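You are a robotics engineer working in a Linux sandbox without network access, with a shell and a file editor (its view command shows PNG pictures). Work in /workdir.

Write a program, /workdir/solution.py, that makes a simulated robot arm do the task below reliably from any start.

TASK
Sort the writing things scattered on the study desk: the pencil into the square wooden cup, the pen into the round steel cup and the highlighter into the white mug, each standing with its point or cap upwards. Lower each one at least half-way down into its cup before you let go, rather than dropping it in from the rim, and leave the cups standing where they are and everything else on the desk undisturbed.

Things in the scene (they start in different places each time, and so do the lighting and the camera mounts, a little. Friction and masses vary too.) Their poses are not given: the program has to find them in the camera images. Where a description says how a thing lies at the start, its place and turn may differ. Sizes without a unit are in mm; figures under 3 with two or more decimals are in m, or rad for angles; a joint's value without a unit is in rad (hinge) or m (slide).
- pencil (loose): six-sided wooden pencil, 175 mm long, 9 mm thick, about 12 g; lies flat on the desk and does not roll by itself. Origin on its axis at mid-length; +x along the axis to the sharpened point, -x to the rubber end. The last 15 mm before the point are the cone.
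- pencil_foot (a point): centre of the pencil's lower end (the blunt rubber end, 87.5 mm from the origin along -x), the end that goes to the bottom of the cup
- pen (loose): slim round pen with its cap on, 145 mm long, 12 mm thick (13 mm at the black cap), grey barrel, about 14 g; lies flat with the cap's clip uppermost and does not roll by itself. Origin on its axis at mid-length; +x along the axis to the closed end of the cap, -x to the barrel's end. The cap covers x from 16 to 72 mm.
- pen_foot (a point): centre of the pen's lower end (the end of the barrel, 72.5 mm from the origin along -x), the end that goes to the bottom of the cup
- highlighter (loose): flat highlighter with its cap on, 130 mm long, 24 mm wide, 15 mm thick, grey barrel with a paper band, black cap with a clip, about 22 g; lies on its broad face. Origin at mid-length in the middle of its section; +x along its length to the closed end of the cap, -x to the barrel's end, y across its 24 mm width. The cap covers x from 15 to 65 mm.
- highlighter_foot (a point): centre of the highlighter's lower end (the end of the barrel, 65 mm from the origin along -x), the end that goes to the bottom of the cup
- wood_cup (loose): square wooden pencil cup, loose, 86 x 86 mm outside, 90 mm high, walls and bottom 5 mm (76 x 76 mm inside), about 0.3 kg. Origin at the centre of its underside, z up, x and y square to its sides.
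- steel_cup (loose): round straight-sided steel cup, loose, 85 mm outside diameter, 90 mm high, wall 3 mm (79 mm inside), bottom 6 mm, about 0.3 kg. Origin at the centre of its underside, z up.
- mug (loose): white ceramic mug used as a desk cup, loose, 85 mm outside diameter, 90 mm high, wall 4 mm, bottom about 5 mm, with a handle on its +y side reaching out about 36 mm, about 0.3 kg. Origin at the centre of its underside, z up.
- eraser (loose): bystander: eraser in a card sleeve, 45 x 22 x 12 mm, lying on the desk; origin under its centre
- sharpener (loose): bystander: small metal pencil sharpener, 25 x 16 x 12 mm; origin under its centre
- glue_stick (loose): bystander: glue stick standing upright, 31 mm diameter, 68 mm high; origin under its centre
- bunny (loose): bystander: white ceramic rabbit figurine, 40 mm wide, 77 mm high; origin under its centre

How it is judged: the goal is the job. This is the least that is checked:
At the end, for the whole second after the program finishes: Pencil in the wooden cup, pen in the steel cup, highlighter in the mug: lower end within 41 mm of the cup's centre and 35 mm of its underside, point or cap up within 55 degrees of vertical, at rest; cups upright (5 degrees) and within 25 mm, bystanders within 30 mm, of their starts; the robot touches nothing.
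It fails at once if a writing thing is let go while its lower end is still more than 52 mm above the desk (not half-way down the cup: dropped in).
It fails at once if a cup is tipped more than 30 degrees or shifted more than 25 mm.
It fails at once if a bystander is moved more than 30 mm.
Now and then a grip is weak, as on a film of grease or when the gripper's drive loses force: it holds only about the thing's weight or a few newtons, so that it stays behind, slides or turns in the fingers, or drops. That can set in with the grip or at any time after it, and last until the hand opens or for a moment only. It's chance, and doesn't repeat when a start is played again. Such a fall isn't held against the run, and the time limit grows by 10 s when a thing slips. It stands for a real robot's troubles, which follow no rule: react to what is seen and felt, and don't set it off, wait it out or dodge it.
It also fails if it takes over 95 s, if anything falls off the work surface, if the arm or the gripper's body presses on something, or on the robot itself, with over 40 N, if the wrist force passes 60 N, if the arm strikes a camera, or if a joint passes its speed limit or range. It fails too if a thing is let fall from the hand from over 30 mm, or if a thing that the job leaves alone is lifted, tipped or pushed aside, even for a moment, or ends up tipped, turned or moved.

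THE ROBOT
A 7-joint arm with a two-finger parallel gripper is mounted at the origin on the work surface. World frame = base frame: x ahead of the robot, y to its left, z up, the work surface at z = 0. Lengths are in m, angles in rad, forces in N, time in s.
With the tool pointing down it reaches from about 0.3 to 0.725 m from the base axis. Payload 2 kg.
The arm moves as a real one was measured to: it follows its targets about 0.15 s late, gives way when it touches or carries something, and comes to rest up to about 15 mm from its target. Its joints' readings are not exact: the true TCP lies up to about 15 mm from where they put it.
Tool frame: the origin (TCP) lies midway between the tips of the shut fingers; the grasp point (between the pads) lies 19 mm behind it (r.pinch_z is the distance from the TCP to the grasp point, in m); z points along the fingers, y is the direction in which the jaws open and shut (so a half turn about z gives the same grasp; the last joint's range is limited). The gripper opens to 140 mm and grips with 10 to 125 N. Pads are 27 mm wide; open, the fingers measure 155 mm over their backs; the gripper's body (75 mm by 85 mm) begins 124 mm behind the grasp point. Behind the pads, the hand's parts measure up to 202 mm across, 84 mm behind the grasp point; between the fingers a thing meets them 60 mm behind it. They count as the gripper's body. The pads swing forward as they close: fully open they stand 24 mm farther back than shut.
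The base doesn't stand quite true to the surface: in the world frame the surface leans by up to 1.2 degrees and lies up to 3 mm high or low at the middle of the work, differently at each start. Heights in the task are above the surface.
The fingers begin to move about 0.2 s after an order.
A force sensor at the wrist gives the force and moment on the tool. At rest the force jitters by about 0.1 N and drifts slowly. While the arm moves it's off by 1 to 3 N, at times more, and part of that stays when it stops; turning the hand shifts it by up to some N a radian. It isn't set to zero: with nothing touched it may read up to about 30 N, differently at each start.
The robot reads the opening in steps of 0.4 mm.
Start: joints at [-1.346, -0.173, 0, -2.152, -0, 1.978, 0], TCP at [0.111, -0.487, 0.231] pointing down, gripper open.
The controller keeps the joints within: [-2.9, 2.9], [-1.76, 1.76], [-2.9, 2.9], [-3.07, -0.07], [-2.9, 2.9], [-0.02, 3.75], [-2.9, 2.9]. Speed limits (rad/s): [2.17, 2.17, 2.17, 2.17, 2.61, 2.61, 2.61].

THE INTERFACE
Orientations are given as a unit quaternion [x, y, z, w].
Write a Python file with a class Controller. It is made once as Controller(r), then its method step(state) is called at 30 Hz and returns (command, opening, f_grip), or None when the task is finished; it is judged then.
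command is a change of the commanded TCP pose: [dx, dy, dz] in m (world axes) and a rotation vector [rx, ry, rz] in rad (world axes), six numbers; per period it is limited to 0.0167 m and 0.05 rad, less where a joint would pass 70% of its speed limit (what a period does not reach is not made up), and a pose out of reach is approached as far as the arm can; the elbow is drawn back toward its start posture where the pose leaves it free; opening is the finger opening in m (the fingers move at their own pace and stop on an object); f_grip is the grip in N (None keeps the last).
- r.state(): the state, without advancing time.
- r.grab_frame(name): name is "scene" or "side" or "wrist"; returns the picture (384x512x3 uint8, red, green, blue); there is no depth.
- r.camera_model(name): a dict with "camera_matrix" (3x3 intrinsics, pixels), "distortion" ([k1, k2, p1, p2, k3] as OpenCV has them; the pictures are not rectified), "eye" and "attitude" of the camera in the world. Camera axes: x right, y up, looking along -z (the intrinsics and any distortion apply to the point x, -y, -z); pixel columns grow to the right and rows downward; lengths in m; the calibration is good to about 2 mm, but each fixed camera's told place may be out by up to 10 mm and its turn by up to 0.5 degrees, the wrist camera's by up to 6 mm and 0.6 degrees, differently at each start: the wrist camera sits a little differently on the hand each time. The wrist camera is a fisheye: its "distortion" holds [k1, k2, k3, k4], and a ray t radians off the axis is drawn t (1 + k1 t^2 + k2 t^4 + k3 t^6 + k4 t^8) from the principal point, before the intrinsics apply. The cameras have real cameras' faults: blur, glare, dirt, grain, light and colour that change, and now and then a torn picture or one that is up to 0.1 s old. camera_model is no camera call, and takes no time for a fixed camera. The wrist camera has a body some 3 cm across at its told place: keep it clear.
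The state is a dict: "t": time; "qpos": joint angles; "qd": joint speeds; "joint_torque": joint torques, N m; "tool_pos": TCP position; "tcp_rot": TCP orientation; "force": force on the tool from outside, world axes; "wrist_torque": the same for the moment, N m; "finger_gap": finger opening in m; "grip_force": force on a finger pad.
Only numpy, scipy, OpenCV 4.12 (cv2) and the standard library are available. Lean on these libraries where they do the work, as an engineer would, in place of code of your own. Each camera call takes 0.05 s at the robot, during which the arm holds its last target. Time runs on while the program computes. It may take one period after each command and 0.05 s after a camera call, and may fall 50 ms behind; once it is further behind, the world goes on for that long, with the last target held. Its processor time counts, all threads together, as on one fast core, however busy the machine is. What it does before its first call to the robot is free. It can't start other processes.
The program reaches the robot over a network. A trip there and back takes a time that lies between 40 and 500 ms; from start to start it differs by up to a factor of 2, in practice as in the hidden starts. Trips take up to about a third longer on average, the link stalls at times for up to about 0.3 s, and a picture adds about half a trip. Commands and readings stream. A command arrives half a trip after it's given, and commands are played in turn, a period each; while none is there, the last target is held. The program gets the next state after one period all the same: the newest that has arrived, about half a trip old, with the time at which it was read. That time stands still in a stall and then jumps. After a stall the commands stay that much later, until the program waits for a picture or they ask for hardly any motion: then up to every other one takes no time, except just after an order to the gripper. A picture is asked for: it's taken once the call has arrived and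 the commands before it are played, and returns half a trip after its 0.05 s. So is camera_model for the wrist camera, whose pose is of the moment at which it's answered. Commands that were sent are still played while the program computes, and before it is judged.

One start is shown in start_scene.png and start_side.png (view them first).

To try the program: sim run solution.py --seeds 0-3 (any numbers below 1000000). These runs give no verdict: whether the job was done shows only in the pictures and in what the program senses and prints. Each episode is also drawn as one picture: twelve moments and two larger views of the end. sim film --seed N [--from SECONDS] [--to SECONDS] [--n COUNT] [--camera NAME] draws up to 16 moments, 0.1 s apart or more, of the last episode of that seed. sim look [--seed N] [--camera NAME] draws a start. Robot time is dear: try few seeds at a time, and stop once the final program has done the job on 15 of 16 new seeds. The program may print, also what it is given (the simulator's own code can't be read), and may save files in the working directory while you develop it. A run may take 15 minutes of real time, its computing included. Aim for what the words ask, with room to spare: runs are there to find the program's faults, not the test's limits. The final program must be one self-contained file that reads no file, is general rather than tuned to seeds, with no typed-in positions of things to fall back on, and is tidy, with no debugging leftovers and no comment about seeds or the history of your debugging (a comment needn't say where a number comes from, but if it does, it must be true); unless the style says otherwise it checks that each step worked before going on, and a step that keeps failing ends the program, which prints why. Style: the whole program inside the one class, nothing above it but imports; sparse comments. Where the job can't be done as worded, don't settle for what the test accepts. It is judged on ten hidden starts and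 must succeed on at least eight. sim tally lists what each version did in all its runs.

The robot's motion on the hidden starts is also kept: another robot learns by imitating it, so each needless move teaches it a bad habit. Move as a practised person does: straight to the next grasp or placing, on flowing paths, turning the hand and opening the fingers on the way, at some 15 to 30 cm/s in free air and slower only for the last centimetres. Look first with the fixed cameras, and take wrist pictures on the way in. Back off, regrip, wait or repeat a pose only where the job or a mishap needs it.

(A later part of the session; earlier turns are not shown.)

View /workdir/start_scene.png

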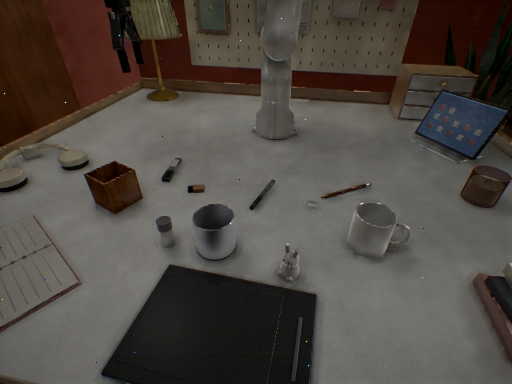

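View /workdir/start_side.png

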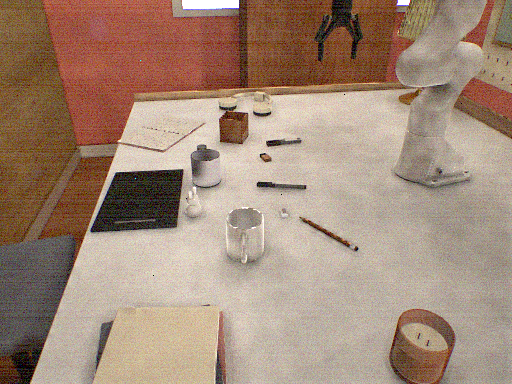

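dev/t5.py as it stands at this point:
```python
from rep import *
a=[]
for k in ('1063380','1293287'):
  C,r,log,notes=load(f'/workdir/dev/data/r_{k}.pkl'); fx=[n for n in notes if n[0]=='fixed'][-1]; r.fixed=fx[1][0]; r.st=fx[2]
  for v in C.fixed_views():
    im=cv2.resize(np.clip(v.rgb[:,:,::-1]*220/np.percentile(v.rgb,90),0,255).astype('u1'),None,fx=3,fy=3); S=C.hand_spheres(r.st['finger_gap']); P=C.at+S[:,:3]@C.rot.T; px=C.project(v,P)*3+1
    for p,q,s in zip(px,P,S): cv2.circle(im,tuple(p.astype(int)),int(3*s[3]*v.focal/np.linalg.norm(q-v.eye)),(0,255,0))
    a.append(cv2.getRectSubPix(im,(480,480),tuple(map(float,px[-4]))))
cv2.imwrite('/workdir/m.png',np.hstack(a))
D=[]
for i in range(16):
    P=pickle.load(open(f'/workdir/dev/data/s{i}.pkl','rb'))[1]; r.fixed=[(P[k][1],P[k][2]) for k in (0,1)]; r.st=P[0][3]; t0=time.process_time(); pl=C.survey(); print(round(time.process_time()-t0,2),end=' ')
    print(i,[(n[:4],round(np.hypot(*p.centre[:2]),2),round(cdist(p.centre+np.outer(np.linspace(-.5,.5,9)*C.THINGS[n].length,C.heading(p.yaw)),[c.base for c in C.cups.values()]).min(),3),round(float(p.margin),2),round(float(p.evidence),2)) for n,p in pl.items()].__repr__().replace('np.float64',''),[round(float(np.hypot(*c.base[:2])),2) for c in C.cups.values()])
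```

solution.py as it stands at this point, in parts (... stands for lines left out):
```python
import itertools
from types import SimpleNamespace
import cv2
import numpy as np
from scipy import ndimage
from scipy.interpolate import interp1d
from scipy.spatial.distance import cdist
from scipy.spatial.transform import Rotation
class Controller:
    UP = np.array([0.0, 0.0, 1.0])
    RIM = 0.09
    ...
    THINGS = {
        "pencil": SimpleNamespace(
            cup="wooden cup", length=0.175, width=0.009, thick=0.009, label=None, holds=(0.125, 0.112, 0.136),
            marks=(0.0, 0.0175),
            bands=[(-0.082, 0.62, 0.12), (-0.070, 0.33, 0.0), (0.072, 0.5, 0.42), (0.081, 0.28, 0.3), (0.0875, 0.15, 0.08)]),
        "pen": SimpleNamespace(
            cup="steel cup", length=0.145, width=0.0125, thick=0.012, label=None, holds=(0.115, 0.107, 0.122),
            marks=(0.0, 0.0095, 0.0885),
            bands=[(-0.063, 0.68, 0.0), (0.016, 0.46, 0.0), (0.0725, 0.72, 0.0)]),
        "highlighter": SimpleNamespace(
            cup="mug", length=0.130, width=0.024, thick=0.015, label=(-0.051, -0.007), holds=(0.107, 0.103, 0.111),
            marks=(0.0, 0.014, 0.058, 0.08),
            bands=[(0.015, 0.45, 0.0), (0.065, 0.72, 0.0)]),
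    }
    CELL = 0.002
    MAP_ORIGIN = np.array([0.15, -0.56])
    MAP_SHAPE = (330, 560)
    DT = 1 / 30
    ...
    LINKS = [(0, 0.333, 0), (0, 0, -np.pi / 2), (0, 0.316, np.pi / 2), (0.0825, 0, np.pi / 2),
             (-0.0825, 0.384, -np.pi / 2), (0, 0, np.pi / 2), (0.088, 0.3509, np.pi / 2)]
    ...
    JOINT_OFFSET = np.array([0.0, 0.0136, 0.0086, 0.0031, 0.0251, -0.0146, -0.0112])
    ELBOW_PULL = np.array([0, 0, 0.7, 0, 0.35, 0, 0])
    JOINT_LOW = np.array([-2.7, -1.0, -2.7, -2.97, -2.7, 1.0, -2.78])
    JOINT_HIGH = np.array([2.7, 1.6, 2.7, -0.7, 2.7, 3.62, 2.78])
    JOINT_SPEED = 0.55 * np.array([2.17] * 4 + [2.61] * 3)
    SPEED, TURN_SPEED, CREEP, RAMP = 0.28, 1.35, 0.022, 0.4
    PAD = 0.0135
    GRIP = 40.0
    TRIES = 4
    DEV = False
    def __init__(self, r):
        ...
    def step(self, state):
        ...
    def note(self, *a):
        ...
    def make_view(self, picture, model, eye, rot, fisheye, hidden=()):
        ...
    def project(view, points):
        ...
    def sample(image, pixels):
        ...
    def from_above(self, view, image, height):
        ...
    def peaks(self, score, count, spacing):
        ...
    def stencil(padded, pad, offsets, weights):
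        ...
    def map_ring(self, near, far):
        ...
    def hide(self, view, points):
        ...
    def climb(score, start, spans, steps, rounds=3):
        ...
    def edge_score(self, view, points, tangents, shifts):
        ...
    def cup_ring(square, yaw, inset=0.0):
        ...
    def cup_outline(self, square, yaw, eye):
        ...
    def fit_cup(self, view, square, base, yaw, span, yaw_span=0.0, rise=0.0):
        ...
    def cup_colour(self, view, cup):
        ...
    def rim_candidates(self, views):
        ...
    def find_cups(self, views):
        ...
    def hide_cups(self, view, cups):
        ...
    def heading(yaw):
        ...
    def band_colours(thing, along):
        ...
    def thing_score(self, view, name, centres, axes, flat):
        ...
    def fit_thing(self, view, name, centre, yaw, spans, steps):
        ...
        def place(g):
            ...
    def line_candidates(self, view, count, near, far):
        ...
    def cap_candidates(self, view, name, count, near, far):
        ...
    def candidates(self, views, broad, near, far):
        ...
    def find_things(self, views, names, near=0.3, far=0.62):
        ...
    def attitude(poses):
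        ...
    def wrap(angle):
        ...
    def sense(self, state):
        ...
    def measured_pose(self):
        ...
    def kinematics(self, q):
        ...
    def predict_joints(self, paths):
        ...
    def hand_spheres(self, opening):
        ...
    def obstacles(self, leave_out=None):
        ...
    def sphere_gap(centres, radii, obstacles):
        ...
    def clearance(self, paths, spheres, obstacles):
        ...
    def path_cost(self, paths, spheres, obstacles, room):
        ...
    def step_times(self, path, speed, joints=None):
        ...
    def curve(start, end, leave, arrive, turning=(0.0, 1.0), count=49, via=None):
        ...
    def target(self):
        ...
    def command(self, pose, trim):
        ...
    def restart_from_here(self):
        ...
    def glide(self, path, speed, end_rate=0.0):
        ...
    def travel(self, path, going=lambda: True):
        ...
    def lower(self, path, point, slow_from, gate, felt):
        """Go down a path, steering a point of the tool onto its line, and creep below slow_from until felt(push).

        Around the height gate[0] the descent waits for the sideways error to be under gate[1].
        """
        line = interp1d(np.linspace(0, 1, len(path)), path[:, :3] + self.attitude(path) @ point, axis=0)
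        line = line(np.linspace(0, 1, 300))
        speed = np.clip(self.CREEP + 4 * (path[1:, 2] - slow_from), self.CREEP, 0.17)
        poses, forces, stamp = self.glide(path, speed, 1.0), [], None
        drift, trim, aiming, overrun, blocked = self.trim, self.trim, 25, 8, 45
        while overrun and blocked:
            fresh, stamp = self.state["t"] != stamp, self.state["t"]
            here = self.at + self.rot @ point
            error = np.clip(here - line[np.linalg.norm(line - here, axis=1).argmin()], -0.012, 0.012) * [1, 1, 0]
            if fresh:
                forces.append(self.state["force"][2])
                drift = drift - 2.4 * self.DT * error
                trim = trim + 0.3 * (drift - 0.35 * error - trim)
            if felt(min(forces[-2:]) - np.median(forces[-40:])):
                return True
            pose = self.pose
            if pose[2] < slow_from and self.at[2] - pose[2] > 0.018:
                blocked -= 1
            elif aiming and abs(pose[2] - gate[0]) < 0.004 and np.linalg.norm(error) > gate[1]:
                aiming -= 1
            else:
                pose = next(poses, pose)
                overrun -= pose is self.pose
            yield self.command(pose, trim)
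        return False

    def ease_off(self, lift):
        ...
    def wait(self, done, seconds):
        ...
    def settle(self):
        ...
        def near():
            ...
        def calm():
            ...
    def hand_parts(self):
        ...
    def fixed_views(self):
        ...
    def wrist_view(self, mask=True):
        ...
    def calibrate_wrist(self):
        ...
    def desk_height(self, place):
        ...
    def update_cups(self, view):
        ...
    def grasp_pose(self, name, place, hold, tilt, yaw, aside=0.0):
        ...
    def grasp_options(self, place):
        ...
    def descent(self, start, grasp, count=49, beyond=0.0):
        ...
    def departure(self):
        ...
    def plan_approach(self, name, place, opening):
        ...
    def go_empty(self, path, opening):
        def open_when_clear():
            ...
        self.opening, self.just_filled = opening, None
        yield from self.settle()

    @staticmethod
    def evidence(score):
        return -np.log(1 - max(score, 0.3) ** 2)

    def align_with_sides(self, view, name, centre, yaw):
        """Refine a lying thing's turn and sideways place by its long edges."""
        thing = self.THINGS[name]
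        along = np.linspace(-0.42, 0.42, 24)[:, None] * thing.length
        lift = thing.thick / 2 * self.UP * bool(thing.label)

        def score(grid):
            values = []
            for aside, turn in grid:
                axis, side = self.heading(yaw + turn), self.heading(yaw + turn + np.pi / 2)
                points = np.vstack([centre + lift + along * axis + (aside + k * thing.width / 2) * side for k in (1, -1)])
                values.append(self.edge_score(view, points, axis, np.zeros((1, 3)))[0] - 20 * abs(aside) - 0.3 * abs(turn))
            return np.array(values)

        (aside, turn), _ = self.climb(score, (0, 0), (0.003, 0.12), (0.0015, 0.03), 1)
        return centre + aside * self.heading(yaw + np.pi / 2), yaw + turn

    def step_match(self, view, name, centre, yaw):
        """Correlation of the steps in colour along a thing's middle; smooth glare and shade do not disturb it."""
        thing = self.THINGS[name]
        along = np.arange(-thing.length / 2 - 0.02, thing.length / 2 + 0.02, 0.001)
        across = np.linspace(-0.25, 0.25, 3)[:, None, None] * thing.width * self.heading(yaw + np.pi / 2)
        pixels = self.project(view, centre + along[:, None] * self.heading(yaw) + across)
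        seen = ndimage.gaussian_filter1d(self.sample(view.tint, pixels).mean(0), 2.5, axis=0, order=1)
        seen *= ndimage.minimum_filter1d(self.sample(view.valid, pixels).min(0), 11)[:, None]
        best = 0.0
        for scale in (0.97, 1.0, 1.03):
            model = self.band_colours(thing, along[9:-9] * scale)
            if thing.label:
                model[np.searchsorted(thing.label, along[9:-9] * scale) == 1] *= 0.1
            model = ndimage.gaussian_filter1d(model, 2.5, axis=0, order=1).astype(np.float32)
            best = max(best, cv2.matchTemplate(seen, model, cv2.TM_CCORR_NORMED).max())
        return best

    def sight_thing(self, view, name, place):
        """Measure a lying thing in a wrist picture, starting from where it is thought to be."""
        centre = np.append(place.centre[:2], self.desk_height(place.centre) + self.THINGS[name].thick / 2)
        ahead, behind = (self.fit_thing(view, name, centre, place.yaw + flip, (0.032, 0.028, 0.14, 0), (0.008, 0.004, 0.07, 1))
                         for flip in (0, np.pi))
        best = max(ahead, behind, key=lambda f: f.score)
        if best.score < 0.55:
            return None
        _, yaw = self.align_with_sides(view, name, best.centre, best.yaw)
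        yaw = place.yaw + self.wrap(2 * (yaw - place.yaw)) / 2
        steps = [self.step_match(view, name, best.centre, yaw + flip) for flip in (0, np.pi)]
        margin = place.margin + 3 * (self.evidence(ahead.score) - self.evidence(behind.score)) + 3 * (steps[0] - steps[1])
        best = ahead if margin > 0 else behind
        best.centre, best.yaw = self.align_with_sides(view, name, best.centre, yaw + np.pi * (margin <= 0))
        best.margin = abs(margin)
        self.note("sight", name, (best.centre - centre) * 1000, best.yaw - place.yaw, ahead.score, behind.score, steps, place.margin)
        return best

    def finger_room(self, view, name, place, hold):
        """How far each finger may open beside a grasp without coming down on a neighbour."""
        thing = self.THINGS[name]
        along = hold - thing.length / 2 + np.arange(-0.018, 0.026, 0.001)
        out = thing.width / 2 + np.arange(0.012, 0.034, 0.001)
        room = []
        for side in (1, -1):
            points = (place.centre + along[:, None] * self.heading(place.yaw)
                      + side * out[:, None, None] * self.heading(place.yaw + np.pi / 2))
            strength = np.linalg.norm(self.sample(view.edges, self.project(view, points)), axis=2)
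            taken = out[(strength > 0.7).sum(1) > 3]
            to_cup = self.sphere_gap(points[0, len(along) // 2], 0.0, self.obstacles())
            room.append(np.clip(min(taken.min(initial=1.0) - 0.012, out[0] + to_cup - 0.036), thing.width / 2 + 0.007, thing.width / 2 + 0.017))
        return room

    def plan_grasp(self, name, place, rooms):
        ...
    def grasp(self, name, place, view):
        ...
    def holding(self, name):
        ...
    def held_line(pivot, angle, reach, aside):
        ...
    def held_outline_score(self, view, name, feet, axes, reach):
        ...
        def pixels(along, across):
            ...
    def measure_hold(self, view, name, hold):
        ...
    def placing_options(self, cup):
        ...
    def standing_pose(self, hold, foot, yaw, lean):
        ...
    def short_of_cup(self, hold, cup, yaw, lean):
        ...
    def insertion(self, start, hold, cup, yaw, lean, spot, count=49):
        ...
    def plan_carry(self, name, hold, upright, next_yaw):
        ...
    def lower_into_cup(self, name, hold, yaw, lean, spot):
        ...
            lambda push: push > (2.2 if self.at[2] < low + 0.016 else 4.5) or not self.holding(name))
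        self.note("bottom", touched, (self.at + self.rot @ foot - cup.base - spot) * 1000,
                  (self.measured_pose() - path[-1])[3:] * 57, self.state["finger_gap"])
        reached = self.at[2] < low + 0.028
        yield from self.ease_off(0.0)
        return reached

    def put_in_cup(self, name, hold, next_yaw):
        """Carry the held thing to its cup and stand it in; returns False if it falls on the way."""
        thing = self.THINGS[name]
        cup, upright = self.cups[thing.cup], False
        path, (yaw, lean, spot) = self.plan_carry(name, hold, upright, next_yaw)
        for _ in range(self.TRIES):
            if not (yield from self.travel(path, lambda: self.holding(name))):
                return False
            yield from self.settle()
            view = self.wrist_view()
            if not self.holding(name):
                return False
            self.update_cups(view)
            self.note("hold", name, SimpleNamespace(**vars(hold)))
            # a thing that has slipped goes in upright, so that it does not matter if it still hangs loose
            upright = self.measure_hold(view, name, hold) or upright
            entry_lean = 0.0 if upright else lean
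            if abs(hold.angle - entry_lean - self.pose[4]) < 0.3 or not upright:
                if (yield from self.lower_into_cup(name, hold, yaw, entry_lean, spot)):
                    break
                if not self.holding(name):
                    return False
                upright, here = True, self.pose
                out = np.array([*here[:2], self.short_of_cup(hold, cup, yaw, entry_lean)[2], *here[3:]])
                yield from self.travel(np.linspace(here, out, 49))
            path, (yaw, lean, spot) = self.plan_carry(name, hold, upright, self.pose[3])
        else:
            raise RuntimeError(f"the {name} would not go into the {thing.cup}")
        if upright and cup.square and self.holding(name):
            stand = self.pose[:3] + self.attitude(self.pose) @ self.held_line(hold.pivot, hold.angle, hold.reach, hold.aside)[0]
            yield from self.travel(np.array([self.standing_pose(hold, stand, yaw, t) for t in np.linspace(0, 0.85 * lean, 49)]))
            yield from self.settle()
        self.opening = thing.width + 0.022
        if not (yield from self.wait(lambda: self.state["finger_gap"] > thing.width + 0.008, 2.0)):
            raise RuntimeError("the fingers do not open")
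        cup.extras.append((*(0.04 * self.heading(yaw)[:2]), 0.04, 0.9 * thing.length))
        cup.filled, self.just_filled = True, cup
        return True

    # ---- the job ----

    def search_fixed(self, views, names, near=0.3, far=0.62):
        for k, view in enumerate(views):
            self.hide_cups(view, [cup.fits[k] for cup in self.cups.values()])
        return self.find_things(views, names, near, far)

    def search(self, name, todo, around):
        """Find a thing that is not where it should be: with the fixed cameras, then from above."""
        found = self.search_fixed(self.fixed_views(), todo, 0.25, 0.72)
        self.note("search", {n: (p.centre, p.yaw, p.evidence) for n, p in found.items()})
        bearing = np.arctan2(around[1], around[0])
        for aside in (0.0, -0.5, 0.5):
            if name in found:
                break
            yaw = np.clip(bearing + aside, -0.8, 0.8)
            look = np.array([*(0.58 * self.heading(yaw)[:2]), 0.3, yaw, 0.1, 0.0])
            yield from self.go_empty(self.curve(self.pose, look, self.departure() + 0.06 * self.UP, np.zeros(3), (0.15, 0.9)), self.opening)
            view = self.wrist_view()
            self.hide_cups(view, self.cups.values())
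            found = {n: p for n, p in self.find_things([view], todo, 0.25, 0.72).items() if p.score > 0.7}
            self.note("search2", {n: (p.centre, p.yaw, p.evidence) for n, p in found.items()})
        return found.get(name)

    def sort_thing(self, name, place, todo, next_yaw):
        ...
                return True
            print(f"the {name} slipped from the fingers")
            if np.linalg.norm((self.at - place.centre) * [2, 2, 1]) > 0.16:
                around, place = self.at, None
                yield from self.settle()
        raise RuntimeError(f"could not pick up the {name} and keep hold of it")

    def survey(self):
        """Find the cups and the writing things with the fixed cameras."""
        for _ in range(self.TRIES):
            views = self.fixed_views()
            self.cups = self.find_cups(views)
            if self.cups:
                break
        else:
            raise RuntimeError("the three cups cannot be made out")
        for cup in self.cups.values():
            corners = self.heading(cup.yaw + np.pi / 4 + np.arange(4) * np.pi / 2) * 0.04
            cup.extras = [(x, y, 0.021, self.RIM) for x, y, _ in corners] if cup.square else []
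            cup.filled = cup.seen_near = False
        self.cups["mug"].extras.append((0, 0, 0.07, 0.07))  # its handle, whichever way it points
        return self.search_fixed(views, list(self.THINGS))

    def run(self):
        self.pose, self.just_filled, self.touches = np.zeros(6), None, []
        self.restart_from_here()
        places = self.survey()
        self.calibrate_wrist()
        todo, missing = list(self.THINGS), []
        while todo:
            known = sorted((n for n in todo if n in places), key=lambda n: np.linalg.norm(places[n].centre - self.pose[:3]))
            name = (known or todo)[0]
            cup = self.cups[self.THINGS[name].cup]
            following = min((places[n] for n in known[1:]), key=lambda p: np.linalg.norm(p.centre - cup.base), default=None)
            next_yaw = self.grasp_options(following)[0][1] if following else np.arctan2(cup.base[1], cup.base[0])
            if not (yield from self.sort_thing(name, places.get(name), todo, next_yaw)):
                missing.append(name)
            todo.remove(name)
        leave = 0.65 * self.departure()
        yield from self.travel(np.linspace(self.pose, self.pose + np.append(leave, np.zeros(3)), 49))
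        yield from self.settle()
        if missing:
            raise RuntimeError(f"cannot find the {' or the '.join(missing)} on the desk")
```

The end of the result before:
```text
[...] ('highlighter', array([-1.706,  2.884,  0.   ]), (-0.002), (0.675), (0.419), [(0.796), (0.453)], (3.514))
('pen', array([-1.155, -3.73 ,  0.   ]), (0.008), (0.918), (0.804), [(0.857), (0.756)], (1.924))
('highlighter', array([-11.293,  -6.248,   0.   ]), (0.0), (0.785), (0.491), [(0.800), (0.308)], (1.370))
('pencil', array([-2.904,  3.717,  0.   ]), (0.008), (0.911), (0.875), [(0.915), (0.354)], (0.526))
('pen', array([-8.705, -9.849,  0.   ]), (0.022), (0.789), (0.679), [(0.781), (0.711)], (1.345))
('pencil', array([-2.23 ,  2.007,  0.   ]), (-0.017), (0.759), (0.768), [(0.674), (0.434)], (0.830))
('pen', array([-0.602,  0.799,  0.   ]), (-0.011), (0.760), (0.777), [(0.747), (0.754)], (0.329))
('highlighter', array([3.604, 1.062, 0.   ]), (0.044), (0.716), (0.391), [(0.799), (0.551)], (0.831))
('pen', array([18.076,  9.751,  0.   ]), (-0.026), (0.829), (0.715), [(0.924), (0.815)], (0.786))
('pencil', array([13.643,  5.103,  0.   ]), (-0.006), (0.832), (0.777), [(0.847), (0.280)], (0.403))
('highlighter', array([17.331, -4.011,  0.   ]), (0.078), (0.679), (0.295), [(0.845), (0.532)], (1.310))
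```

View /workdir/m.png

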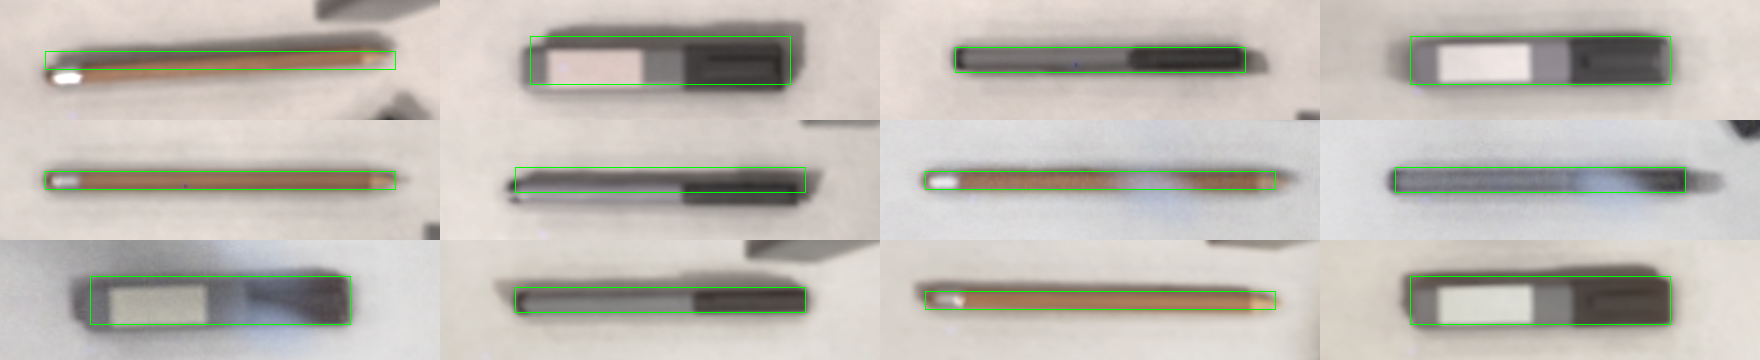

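```bash
cd /workdir; python3 - <<'E'
s=open('solution.py').read()
a=s.index("    def align_with_sides"); b=s.index("    def step_match")
s=s[:a]+'''    def align_with_label(self, view, name, centre, yaw):
        """Refine a flat thing's turn and sideways place by the long edges of its top face and its label."""
        thing = self.THINGS[name]
        sides = [(x, k * thing.width / 2) for x in np.linspace(-0.055, 0.055, 16) for k in (1, -1)]
        sides += [(x, k * 0.38 * thing.width) for x in np.linspace(*thing.label, 10) for k in (1, -1)]

        def score(aside, turn):
            frame = self.heading(yaw + turn + np.array([0, np.pi / 2]))
            points = centre + thing.thick / 2 * self.UP + np.add(sides, (0, aside)) @ frame
            return self.edge_score(view, points, frame[0], np.zeros((1, 3)))[0] - 10 * abs(aside)

        (aside, turn), _ = self.climb(lambda g: np.array([score(*row) for row in g]), (0, 0), (0.0045, 0.12), (0.0015, 0.03), 1)
        return centre + aside * self.heading(yaw + np.pi / 2), yaw + turn

'''+s[b:]
a=s.index("        _, yaw = self.align_with_sides"); b=s.index("        self.note(\"sight\"")
s=s[:a]+'''        yaw = place.yaw + self.wrap(2 * (best.yaw - place.yaw)) / 2
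        steps = [self.step_match(view, name, best.centre, yaw + flip) for flip in (0, np.pi)]
        margin = place.margin + 3 * (self.evidence(ahead.score) - self.evidence(behind.score)) + 3 * (steps[0] - steps[1])
        best = ahead if margin > 0 else behind
        best.margin = abs(margin)
        if self.THINGS[name].label:
            best.centre, best.yaw = self.align_with_label(view, name, best.centre, best.yaw)
'''+s[b:]
s=s.replace('''    def finger_room(''','''    def look_from_hover(self, name):
        """Take a wrist picture and refine all that it shows; the thing named is forgotten if it is not there."""
        view = self.wrist_view()
        self.update_cups(view)
        self.hide_cups(view, self.cups.values())
        for other, place in list(self.places.items()):
            spine = place.centre + np.outer(np.linspace(-0.1, 0.1, 9), self.heading(place.yaw))
            if other == name:
                self.places[name] = self.sight_thing(view, name, place)
            elif place and self.sample(view.valid, self.project(view, spine[None])).min() > 0:
                seen = self.sight_thing(view, other, place)
                self.places[other] = seen if seen and seen.score > 0.68 else place
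        return view

    def finger_room(''')
s=s.replace("self.CREEP + 4 * (path[1:, 2] - slow_from), self.CREEP, 0.17)","self.CREEP + 5 * (path[1:, 2] - slow_from), self.CREEP, 0.2)")
a=s.index("    def search(self"); b=s.index("    def survey")
s=s[:a]+'''    def search(self, name, around):
        """Find a thing that is not where it should be: with the fixed cameras, then from above."""
        names = list(self.places)
        found = self.search_fixed(self.fixed_views(), names, 0.25, 0.72)
        self.note("search", {n: (p.centre, p.yaw, p.evidence) for n, p in found.items()})
        for aside in (0.0, -0.5, 0.5):
            if name in found:
                break
            yaw = np.clip(np.arctan2(around[1], around[0]) + aside, -0.8, 0.8)
            look = np.array([*(0.57 * self.heading(yaw)[:2]), 0.3, yaw, 0.05, 0.0])
            way = self.curve(self.pose, look, self.departure() + 0.06 * self.UP, np.zeros(3), (0.15, 0.9), via=0.0)
            yield from self.go_empty(way, self.THINGS[name].width + 0.034)
            view = self.wrist_view()
            self.hide_cups(view, self.cups.values())
            found = {n: p for n, p in self.find_things([view], names, 0.25, 0.72).items() if p.score > 0.7}
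            self.note("search2", {n: (p.centre, p.yaw, p.evidence) for n, p in found.items()})
        return found.get(name)

    def sort_thing(self, name):
        """Put one thing into its cup; returns False if it is nowhere to be seen."""
        opening, around = self.THINGS[name].width + 0.034, self.pose[:3]
        for _ in range(self.TRIES + 1):
            self.places[name] = place = self.places[name] or (yield from self.search(name, around))
            if place is None:
                return False
            yield from self.go_empty(self.plan_approach(name, place, opening), opening)
            view, around = self.look_from_hover(name), place.centre
            if self.places[name] is None:  # the picture may have been torn
                self.places[name] = place
                view = self.look_from_hover(name)
            place = self.places[name]
            hold = place and (yield from self.grasp(name, place, view))
            if not hold:
                continue
            if (yield from self.put_in_cup(name, hold)):
                return True
            print(f"the {name} slipped from the fingers")
            if np.linalg.norm((self.at - place.centre) * [1.5, 1.5, 1]) > 0.17:
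                around, self.places[name] = self.at, None
                yield from self.settle()
        raise RuntimeError(f"could not pick up the {name} and keep hold of it")

    def nearest_thing(self, point, names):
        return min(names, key=lambda n: np.linalg.norm(self.places[n].centre - point) if self.places[n] else np.inf)

    def yaw_after(self, name):
        """The yaw that the hand will need next, once this thing stands in its cup."""
        base = self.cups[self.THINGS[name].cup].base
        others = [n for n, place in self.places.items() if place and n != name]
        return self.grasp_options(self.places[self.nearest_thing(base, others)])[0][1] if others else np.arctan2(base[1], base[0])

'''+s[b:]
s=s.replace("        return self.search_fixed(views, list(self.THINGS))","        found = self.search_fixed(views, list(self.THINGS))\n        self.places = {name: found.get(name) for name in self.THINGS}")
a=s.index("        places = self.survey()"); b=s.index("        leave = 0.65")
s=s[:a]+'''        self.survey()
        self.calibrate_wrist()
        missing = []
        while self.places:
            name = self.nearest_thing(self.pose[:3], self.places)
            if not (yield from self.sort_thing(name)):
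                missing.append(name)
            del self.places[name]
'''+s[b:]
s=s.replace("def put_in_cup(self, name, hold, next_yaw):","def put_in_cup(self, name, hold):").replace("self.plan_carry(name, hold, upright, next_yaw)\n        for _","self.plan_carry(name, hold, upright, self.yaw_after(name))\n        for _")
open('solution.py','w').write(s)
E
sed -i 's/pl=C.survey()/C.survey(); pl=C.places/' dev/t5.py dev/t6.py
cat > dev/sliptail.py <<'E'

Logged=Controller
class Controller(Logged):
    DEV=False
    TILT={'pencil':.95,'pen':.75,'highlighter':.95}
    def grasp_options(s,place):
        o=super().grasp_options(place)
        return o+[(t,o[0][1],-6*t) for t in (.7,1.0)]
    def grasp(s,name,place,view):
        h=yield from super().grasp(name,place,view)
        if h: print('TRUE',name,h.angle,h.reach); h.angle=max(h.angle,1.15)
        return h
E
cat solution.py dev/tail.py dev/sliptail.py > dev/slip.py; sim run dev/slip.py --seeds 10-11 | cut -c1-200
```

```text
seed 10: ran (48.5 s, 1.54 s of it while the program computed)
  peaks (forces smoothed over 0.04 s; joint_speed as a share of its limit): {'wrist_N': 8.42, 'joint_speed': 0.61}
  printed:
    1.1 approach ['pencil', ([ 0.351, -0.374, 0.119, -1.833, -1.  , 0.  ]), -4.532]
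    3.1 cup ['wooden cup', ([ 1.5, -16.5,  0. ]), 0.884, 0.0]
    3.1 sight ['pencil', ([ 2.828, -4.899, 0.  ]), -0.018, 0.812, 0.836, [0.553, 0.37], 0.913]
    3.1 sight ['pen', ([-0.327, 39.385, 0.  ]), -0.07, 0.819, 0.789, [0.434, 0.308], 2.082]
    3.1 sight ['highlighter', ([ 3.624, -6.298, 0.  ]), -0.115, 0.87, 0.621, [0.651, 0.441], 2.739]
    3.1 grasp [[0.136, 1.0, -1.85], [0.022, 0.022], -5.274]
    5.1 touch [True, ([ 2.837, -1.495, -0.014, -38.184, -4.46 , -36.327])]
    5.9 closed [5.52, 40.105, ([ 4.714, -2.911,  1.5 , -22.733, -6.86 , -18.261])]
    TRUE pencil 0.5639367445312446 0.13405563560913664
    5.9 carry [([ 0.567, -0.336, 0.26 , -1.492, 0.73 , 0.  ]), [0.26, None], 4.106]
    9.0 cup ['wooden cup', ([-6. , -4.5, 0. ]), 0.767, 0.0]
    9.0 held ['pencil', ([-0.45 , -0.003, 0.006]), 1.708]
    9.4 held2 [([-1.6 , 0.033, -0.009]), 0.637]
    9.4 held2 [([-0.7 , -0.003, 0.009]), 0.349]
    9.4 held3 [([-0.7 , 0.  , 0.009]), 3.174]
    10.3 bottom [True, ([-11.613, -22.105, 114.02 ]), ([-0.831, 3.081, 0.195]), 0.006]
    10.6 carry [([ 0.569, -0.284, 0.273, -1.492, 0.45 , 0.  ]), [0.18, None], 2.416]
    12.6 cup ['wooden cup', ([-3. , 1.5, 0. ]), 0.728, 0.0]
    12.6 held ['pencil', ([0.05 , 0.008, 0.009]), 1.8]
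    15.0 bottom [False, ([ 2.703, -1.835, -4.413]), ([-0.12 , -1.366, -1.326]), 0.006]
    16.7 approach ['highlighter', ([ 0.513, -0.163, 0.117, -1.197, -0.7 , 0.  ]), -2.756]
    18.7 cup ['mug', ([-5.25, -9.75, 0. ]), 0.7, 0.0]
    18.7 sight ['highlighter', ([-6.8 , -4.591, 0.  ]), 0.055, 0.729, 0.3, [0.832, 0.404], 6.152]
    18.7 grasp [[0.107, 0.7, -1.142], [0.021, 0.029], -3.746]
    21.2 touch [True, ([ -0.288, -0.697, -1.407, -48.179, -26.631, -28.747])]
    21.8 closed [21.344, 42.727, ([ 2.916, -1.932,  0.211, -40.196, -21.882, -20.066])]
    TRUE highlighter 0.8489139952716525 0.11404640140196404
    21.8 carry [([ 0.605, 0.002, 0.241, -0.802, 0.89 , 0.  ]), [0.26, None], 4.662]
    24.3 cup ['mug', ([-1.5, 1.5, 0. ]), 0.452, 0.0]
    24.3 held ['highlighter', ([-0.25 , 0.003, 0.  ]), 3.621]
    24.7 held2 [([-0.35, 0. , 0. ]), 0.865]
    24.7 held2 [([ 0.15 , 0.003, -0.003]), 0.43]
    24.7 held3 [([-0.25 , 0.003, 0.  ]), 6.616]
    27.0 bottom [True, ([ 4.56 , -0.913, 3.433]), ([-0.118, -0.953, -0.548]), 0.021]
    27.6 approach ['pen', ([ 0.381, 0.342, 0.119, 1.649, -1.  , 0.  ]), -1.627]
    31.9 cup ['steel cup', ([ 4.5 , -9.75, 0. ]), 0.611, 0.0]
    31.9 sight ['pen', ([ 1.061, -39.037,  0.  ]), 0.035, 0.841, 0.659, [0.539, 0.481], 2.883]
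    31.9 grasp [[0.115, 1.0, 1.684], [0.013, 0.023], -5.398]
    34.5 touch [True, ([ 2.506,  0.907,  5.05 , -6.617, -20.509, -5.665])]
    35.1 closed [8.464, 34.485, ([ 3.079,  2.917,  6.214, -19.76 , -21.864, -20.921])]
    TRUE pen 0.5489320669886677 0.11619609879485576
    35.1 carry [([0.563, 0.293, 0.245, 1.555, 0.89 , 0.  ]), [0.18, None], 3.648]
    38.0 cup ['steel cup', ([ 0.75, -4.5 , 0. ]), 0.736, 0.0]
    38.0 held ['pen', ([-0.4 , -0.003, -0.006]), 1.838]
    38.4 held2 [([-0.65 , 0.013, -0.006]), 0.738]
    38.4 held2 [([-0.15 , 0.013, -0.009]), 0.819]
    38.4 held3 [([-0.6 , 0.013, -0.006]), 4.204]
    38.4 carry [([0.569, 0.261, 0.266, 1.552, 0.55 , 0.  ]), [0.18, None], 1.933]
    39.8 cup ['steel cup', ([ 0.75, -8.25, 0. ]), 0.697, 0.0]
    39.8 held ['pen', ([ 0.  , 0.003, -0.006]), 2.216]
    42.1 bottom [True, ([ 0.048, 0.385, -1.496]), ([-2.051, -1.339, 2.46 ]), 0.008]
    done at 43.5
    key 1312999
seed 11: ran (55.3 s, 1.95 s of it while the program computed)
  peaks (forces smoothed over 0.04 s; joint_speed as a share of its limit): {'wrist_N': 7.18, 'joint_speed': 0.63}
  printed:
    1.1 approach ['pen', ([ 0.306, -0.365, 0.119, -2.138, -1.  , 0.  ]), -4.565]
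    3.0 cup ['mug', ([-1.5, 6. , 0. ]), 0.695, 0.0]
    3.0 sight ['pencil', ([-2.121, -0.707, 0.  ]), -0.009, 0.861, 0.854, [0.566, 0.541], 0.588]
    3.0 sight ['pen', ([-2.646, 0.499, 0.  ]), -0.026, 0.886, 0.773, [0.832, 0.812], 0.819]
    3.0 sight ['highlighter', ([-10.234, -16.379,  0.  ]), 0.1, 0.921, 0.881, [0.777, 0.734], 1.664]
    3.0 grasp [[0.115, 1.0, -2.164], [0.017, 0.023], -5.546]
    5.8 touch [True, ([ 1.946, -1.643, -1.908, -35.73 , -7.944, -32.277])]
    6.6 closed [8.464, 40.154, ([ 1.837, -1.304, -0.944, -13.973, -15.704, -11.005])]
    TRUE pen 0.5550920881888697 0.11381814487659034
    6.6 carry [([ 0.596, -0.057, 0.244, -1.438, 0.89 , 0.  ]), [0.18, None], 3.831]
    the pen slipped from the fingers
    7.5 approach ['pen', ([ 0.301, -0.363, 0.119, -2.164, -1.  , 0.  ]), -4.969]
    9.4 cup ['mug', ([-0.75, 1.5 , 0. ]), 0.723, 0.0]
    9.4 sight ['pencil', ([-2.841, -1.389, 0.  ]), 0.0, 0.861, 0.85, [0.568, 0.505], 0.809]
    9.4 sight ['pen', ([ 3.731, -2.516, 0.  ]), 0.009, 0.893, 0.776, [0.829, 0.804], 2.768]
    9.4 sight ['highlighter', ([-1.215, -2.403, 0.  ]), 0.013, 0.92, 0.884, [0.757, 0.709], 2.944]
    9.4 grasp [[0.115, 1.0, -2.155], [0.018, 0.021], -5.537]
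    11.6 touch [True, ([ 1.195, -0.357,  1.05 , -32.208, -1.822, -41.273])]
    12.2 closed [8.096, 41.035, ([ 2.116, -0.47 ,  1.971, -23.466, -6.825, -30.196])]
    TRUE pen 0.5639714372503408 0.1131540348583882
    12.2 carry [([ 0.596, -0.057, 0.243, -1.438, 0.89 , 0.  ]), [0.18, None], 3.823]
    15.1 cup ['steel cup', ([-5.25, 9.75, 0. ]), 0.801, 0.0]
    15.1 held ['pen', ([-0.55 , 0.007, 0.  ]), 1.781]
    15.6 held2 [([-0.6, 0. , 0. ]), 0.914]
    15.6 held2 [([-0.65 , 0.005, 0.  ]), 0.815]
    15.6 held3 [([-0.6, 0. , 0. ]), 7.221]
    15.6 carry [([ 0.587, -0.021, 0.248, -1.426, 0.55 , 0.  ]), [0.18, None], 1.894]
    16.9 cup ['steel cup', ([-2.25, 6.75, 0. ]), 0.799, 0.0]
    16.9 held ['pen', ([0. , 0.01, 0. ]), 1.893]
    19.4 bottom [False, ([ 3.633, -1.196, -1.802]), ([ 1.25 , -0.153, -1.954]), 0.008]
    20.1 approach ['pencil', ([ 0.413, -0.079, 0.118, -2.365, -1.  , 0.  ]), -4.046]
    22.8 sight ['pencil', ([-1.752, 1.783, 0.  ]), -0.009, 0.806, 0.806, [0.79, 0.475], 1.193]
    22.8 sight ['highlighter', ([ -4.517, -10.897,  0.  ]), -0.011, 0.874, 0.835, [0.739, 0.696], 4.143]
    22.8 grasp [[0.125, 1.0, -2.374], [0.021, 0.022], -5.544]
    24.7 touch [True, ([ 1.574,  1.352, -3.253, -16.198, 24.829, -26.399])]
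    25.3 closed [5.888, 35.202, ([ 2.783,  0.988, -1.782, -21.353,  9.91 , -25.005])]
    TRUE pencil 0.5807064292827264 0.11925866656982842
    25.3 carry [([ 0.573, 0.241, 0.246, -0.35 , 0.73 , 0.  ]), [0.26, None], 4.692]
    28.5 cup ['wooden cup', ([-8.25, 9. , 0. ]), 0.746, 0.0]
    28.5 held ['pencil', ([0., 0., 0.]), 1.346]
    28.9 held2 [([-0.3 , -0.003, 0.003]), 0.69]
    28.9 held2 [([-0.55 , 0.003, 0.  ]), 0.679]
    28.9 held3 [([-0.55, 0. , 0. ]), 3.782]
    30.9 bottom [True, ([5.084, 1.247, 7.738]), ([ 1.081, 0.123, -1.912]), 0.005]
    32.4 approach ['highlighter', ([ 0.473, 0.241, 0.114, -0.086, -0.42 , 0.  ]), 1.186]
    34.5 search [{'highlighter': (([ 0.371, -0.169, 0.008]), np.float64(0.43644908169872415), np.float64(1.6577821159717907))}]
    34.5 approach ['highlighter', ([ 0.455, -0.131, 0.114, 0.436, -0.42 , 0.  ]), 1.837]
    37.2 cup ['mug', ([-2.25, 2.25, 0. ]), 0.544, 0.0]
    37.4 cup ['mug', ([-2.25, 1.5 , 0. ]), 0.532, 0.0]
    37.8 search [{'highlighter': (([0.398, 0.278, 0.007]), np.float64(6.078085766330224), np.float32(2.0743108))}]
    37.8 approach ['highlighter', ([ 0.488, 0.259, 0.114, -0.205, -0.42 , 0.  ]), 2.349]
    40.2 sight ['highlighter', ([-9.308, 5.517, 0.  ]), 0.037, 0.59, 0.526, [0.931, 0.492], 1.363]
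    40.2 grasp [[0.107, 0.42, -0.168], [0.029, 0.019], 0.491]
    42.3 touch [True, ([ 0.571,  0.79 , -4.411, -1.204, -7.557, -21.924])]
    42.8 closed [21.712, 41.969, ([ 1.362,  4.906, -2.795, -3.722, -6.973, -12.924])]
    TRUE highlighter 1.1438235581102818 0.11278772792312533
    42.8 carry [([ 0.484, -0.322, 0.236, -1.126, 0.89 , 0.  ]), [0.18, None], 4.607]
    46.4 cup ['mug', ([ 3. , -1.5, 0. ]), 0.439, 0.0]
    46.4 held ['highlighter', ([0.  , 0.005, 0.003]), 4.032]
    48.4 bottom [True, ([ 4.435, -3.232, 5.301]), ([ 1.105, -1.14 , -0.628]), 0.022]
    done at 49.8
    key 1465299
seed 10 drawn, picture: /workdir/pics/film_31_10.png
seed 11 drawn, picture: /workdir/pics/film_31_11.png
2 run
```

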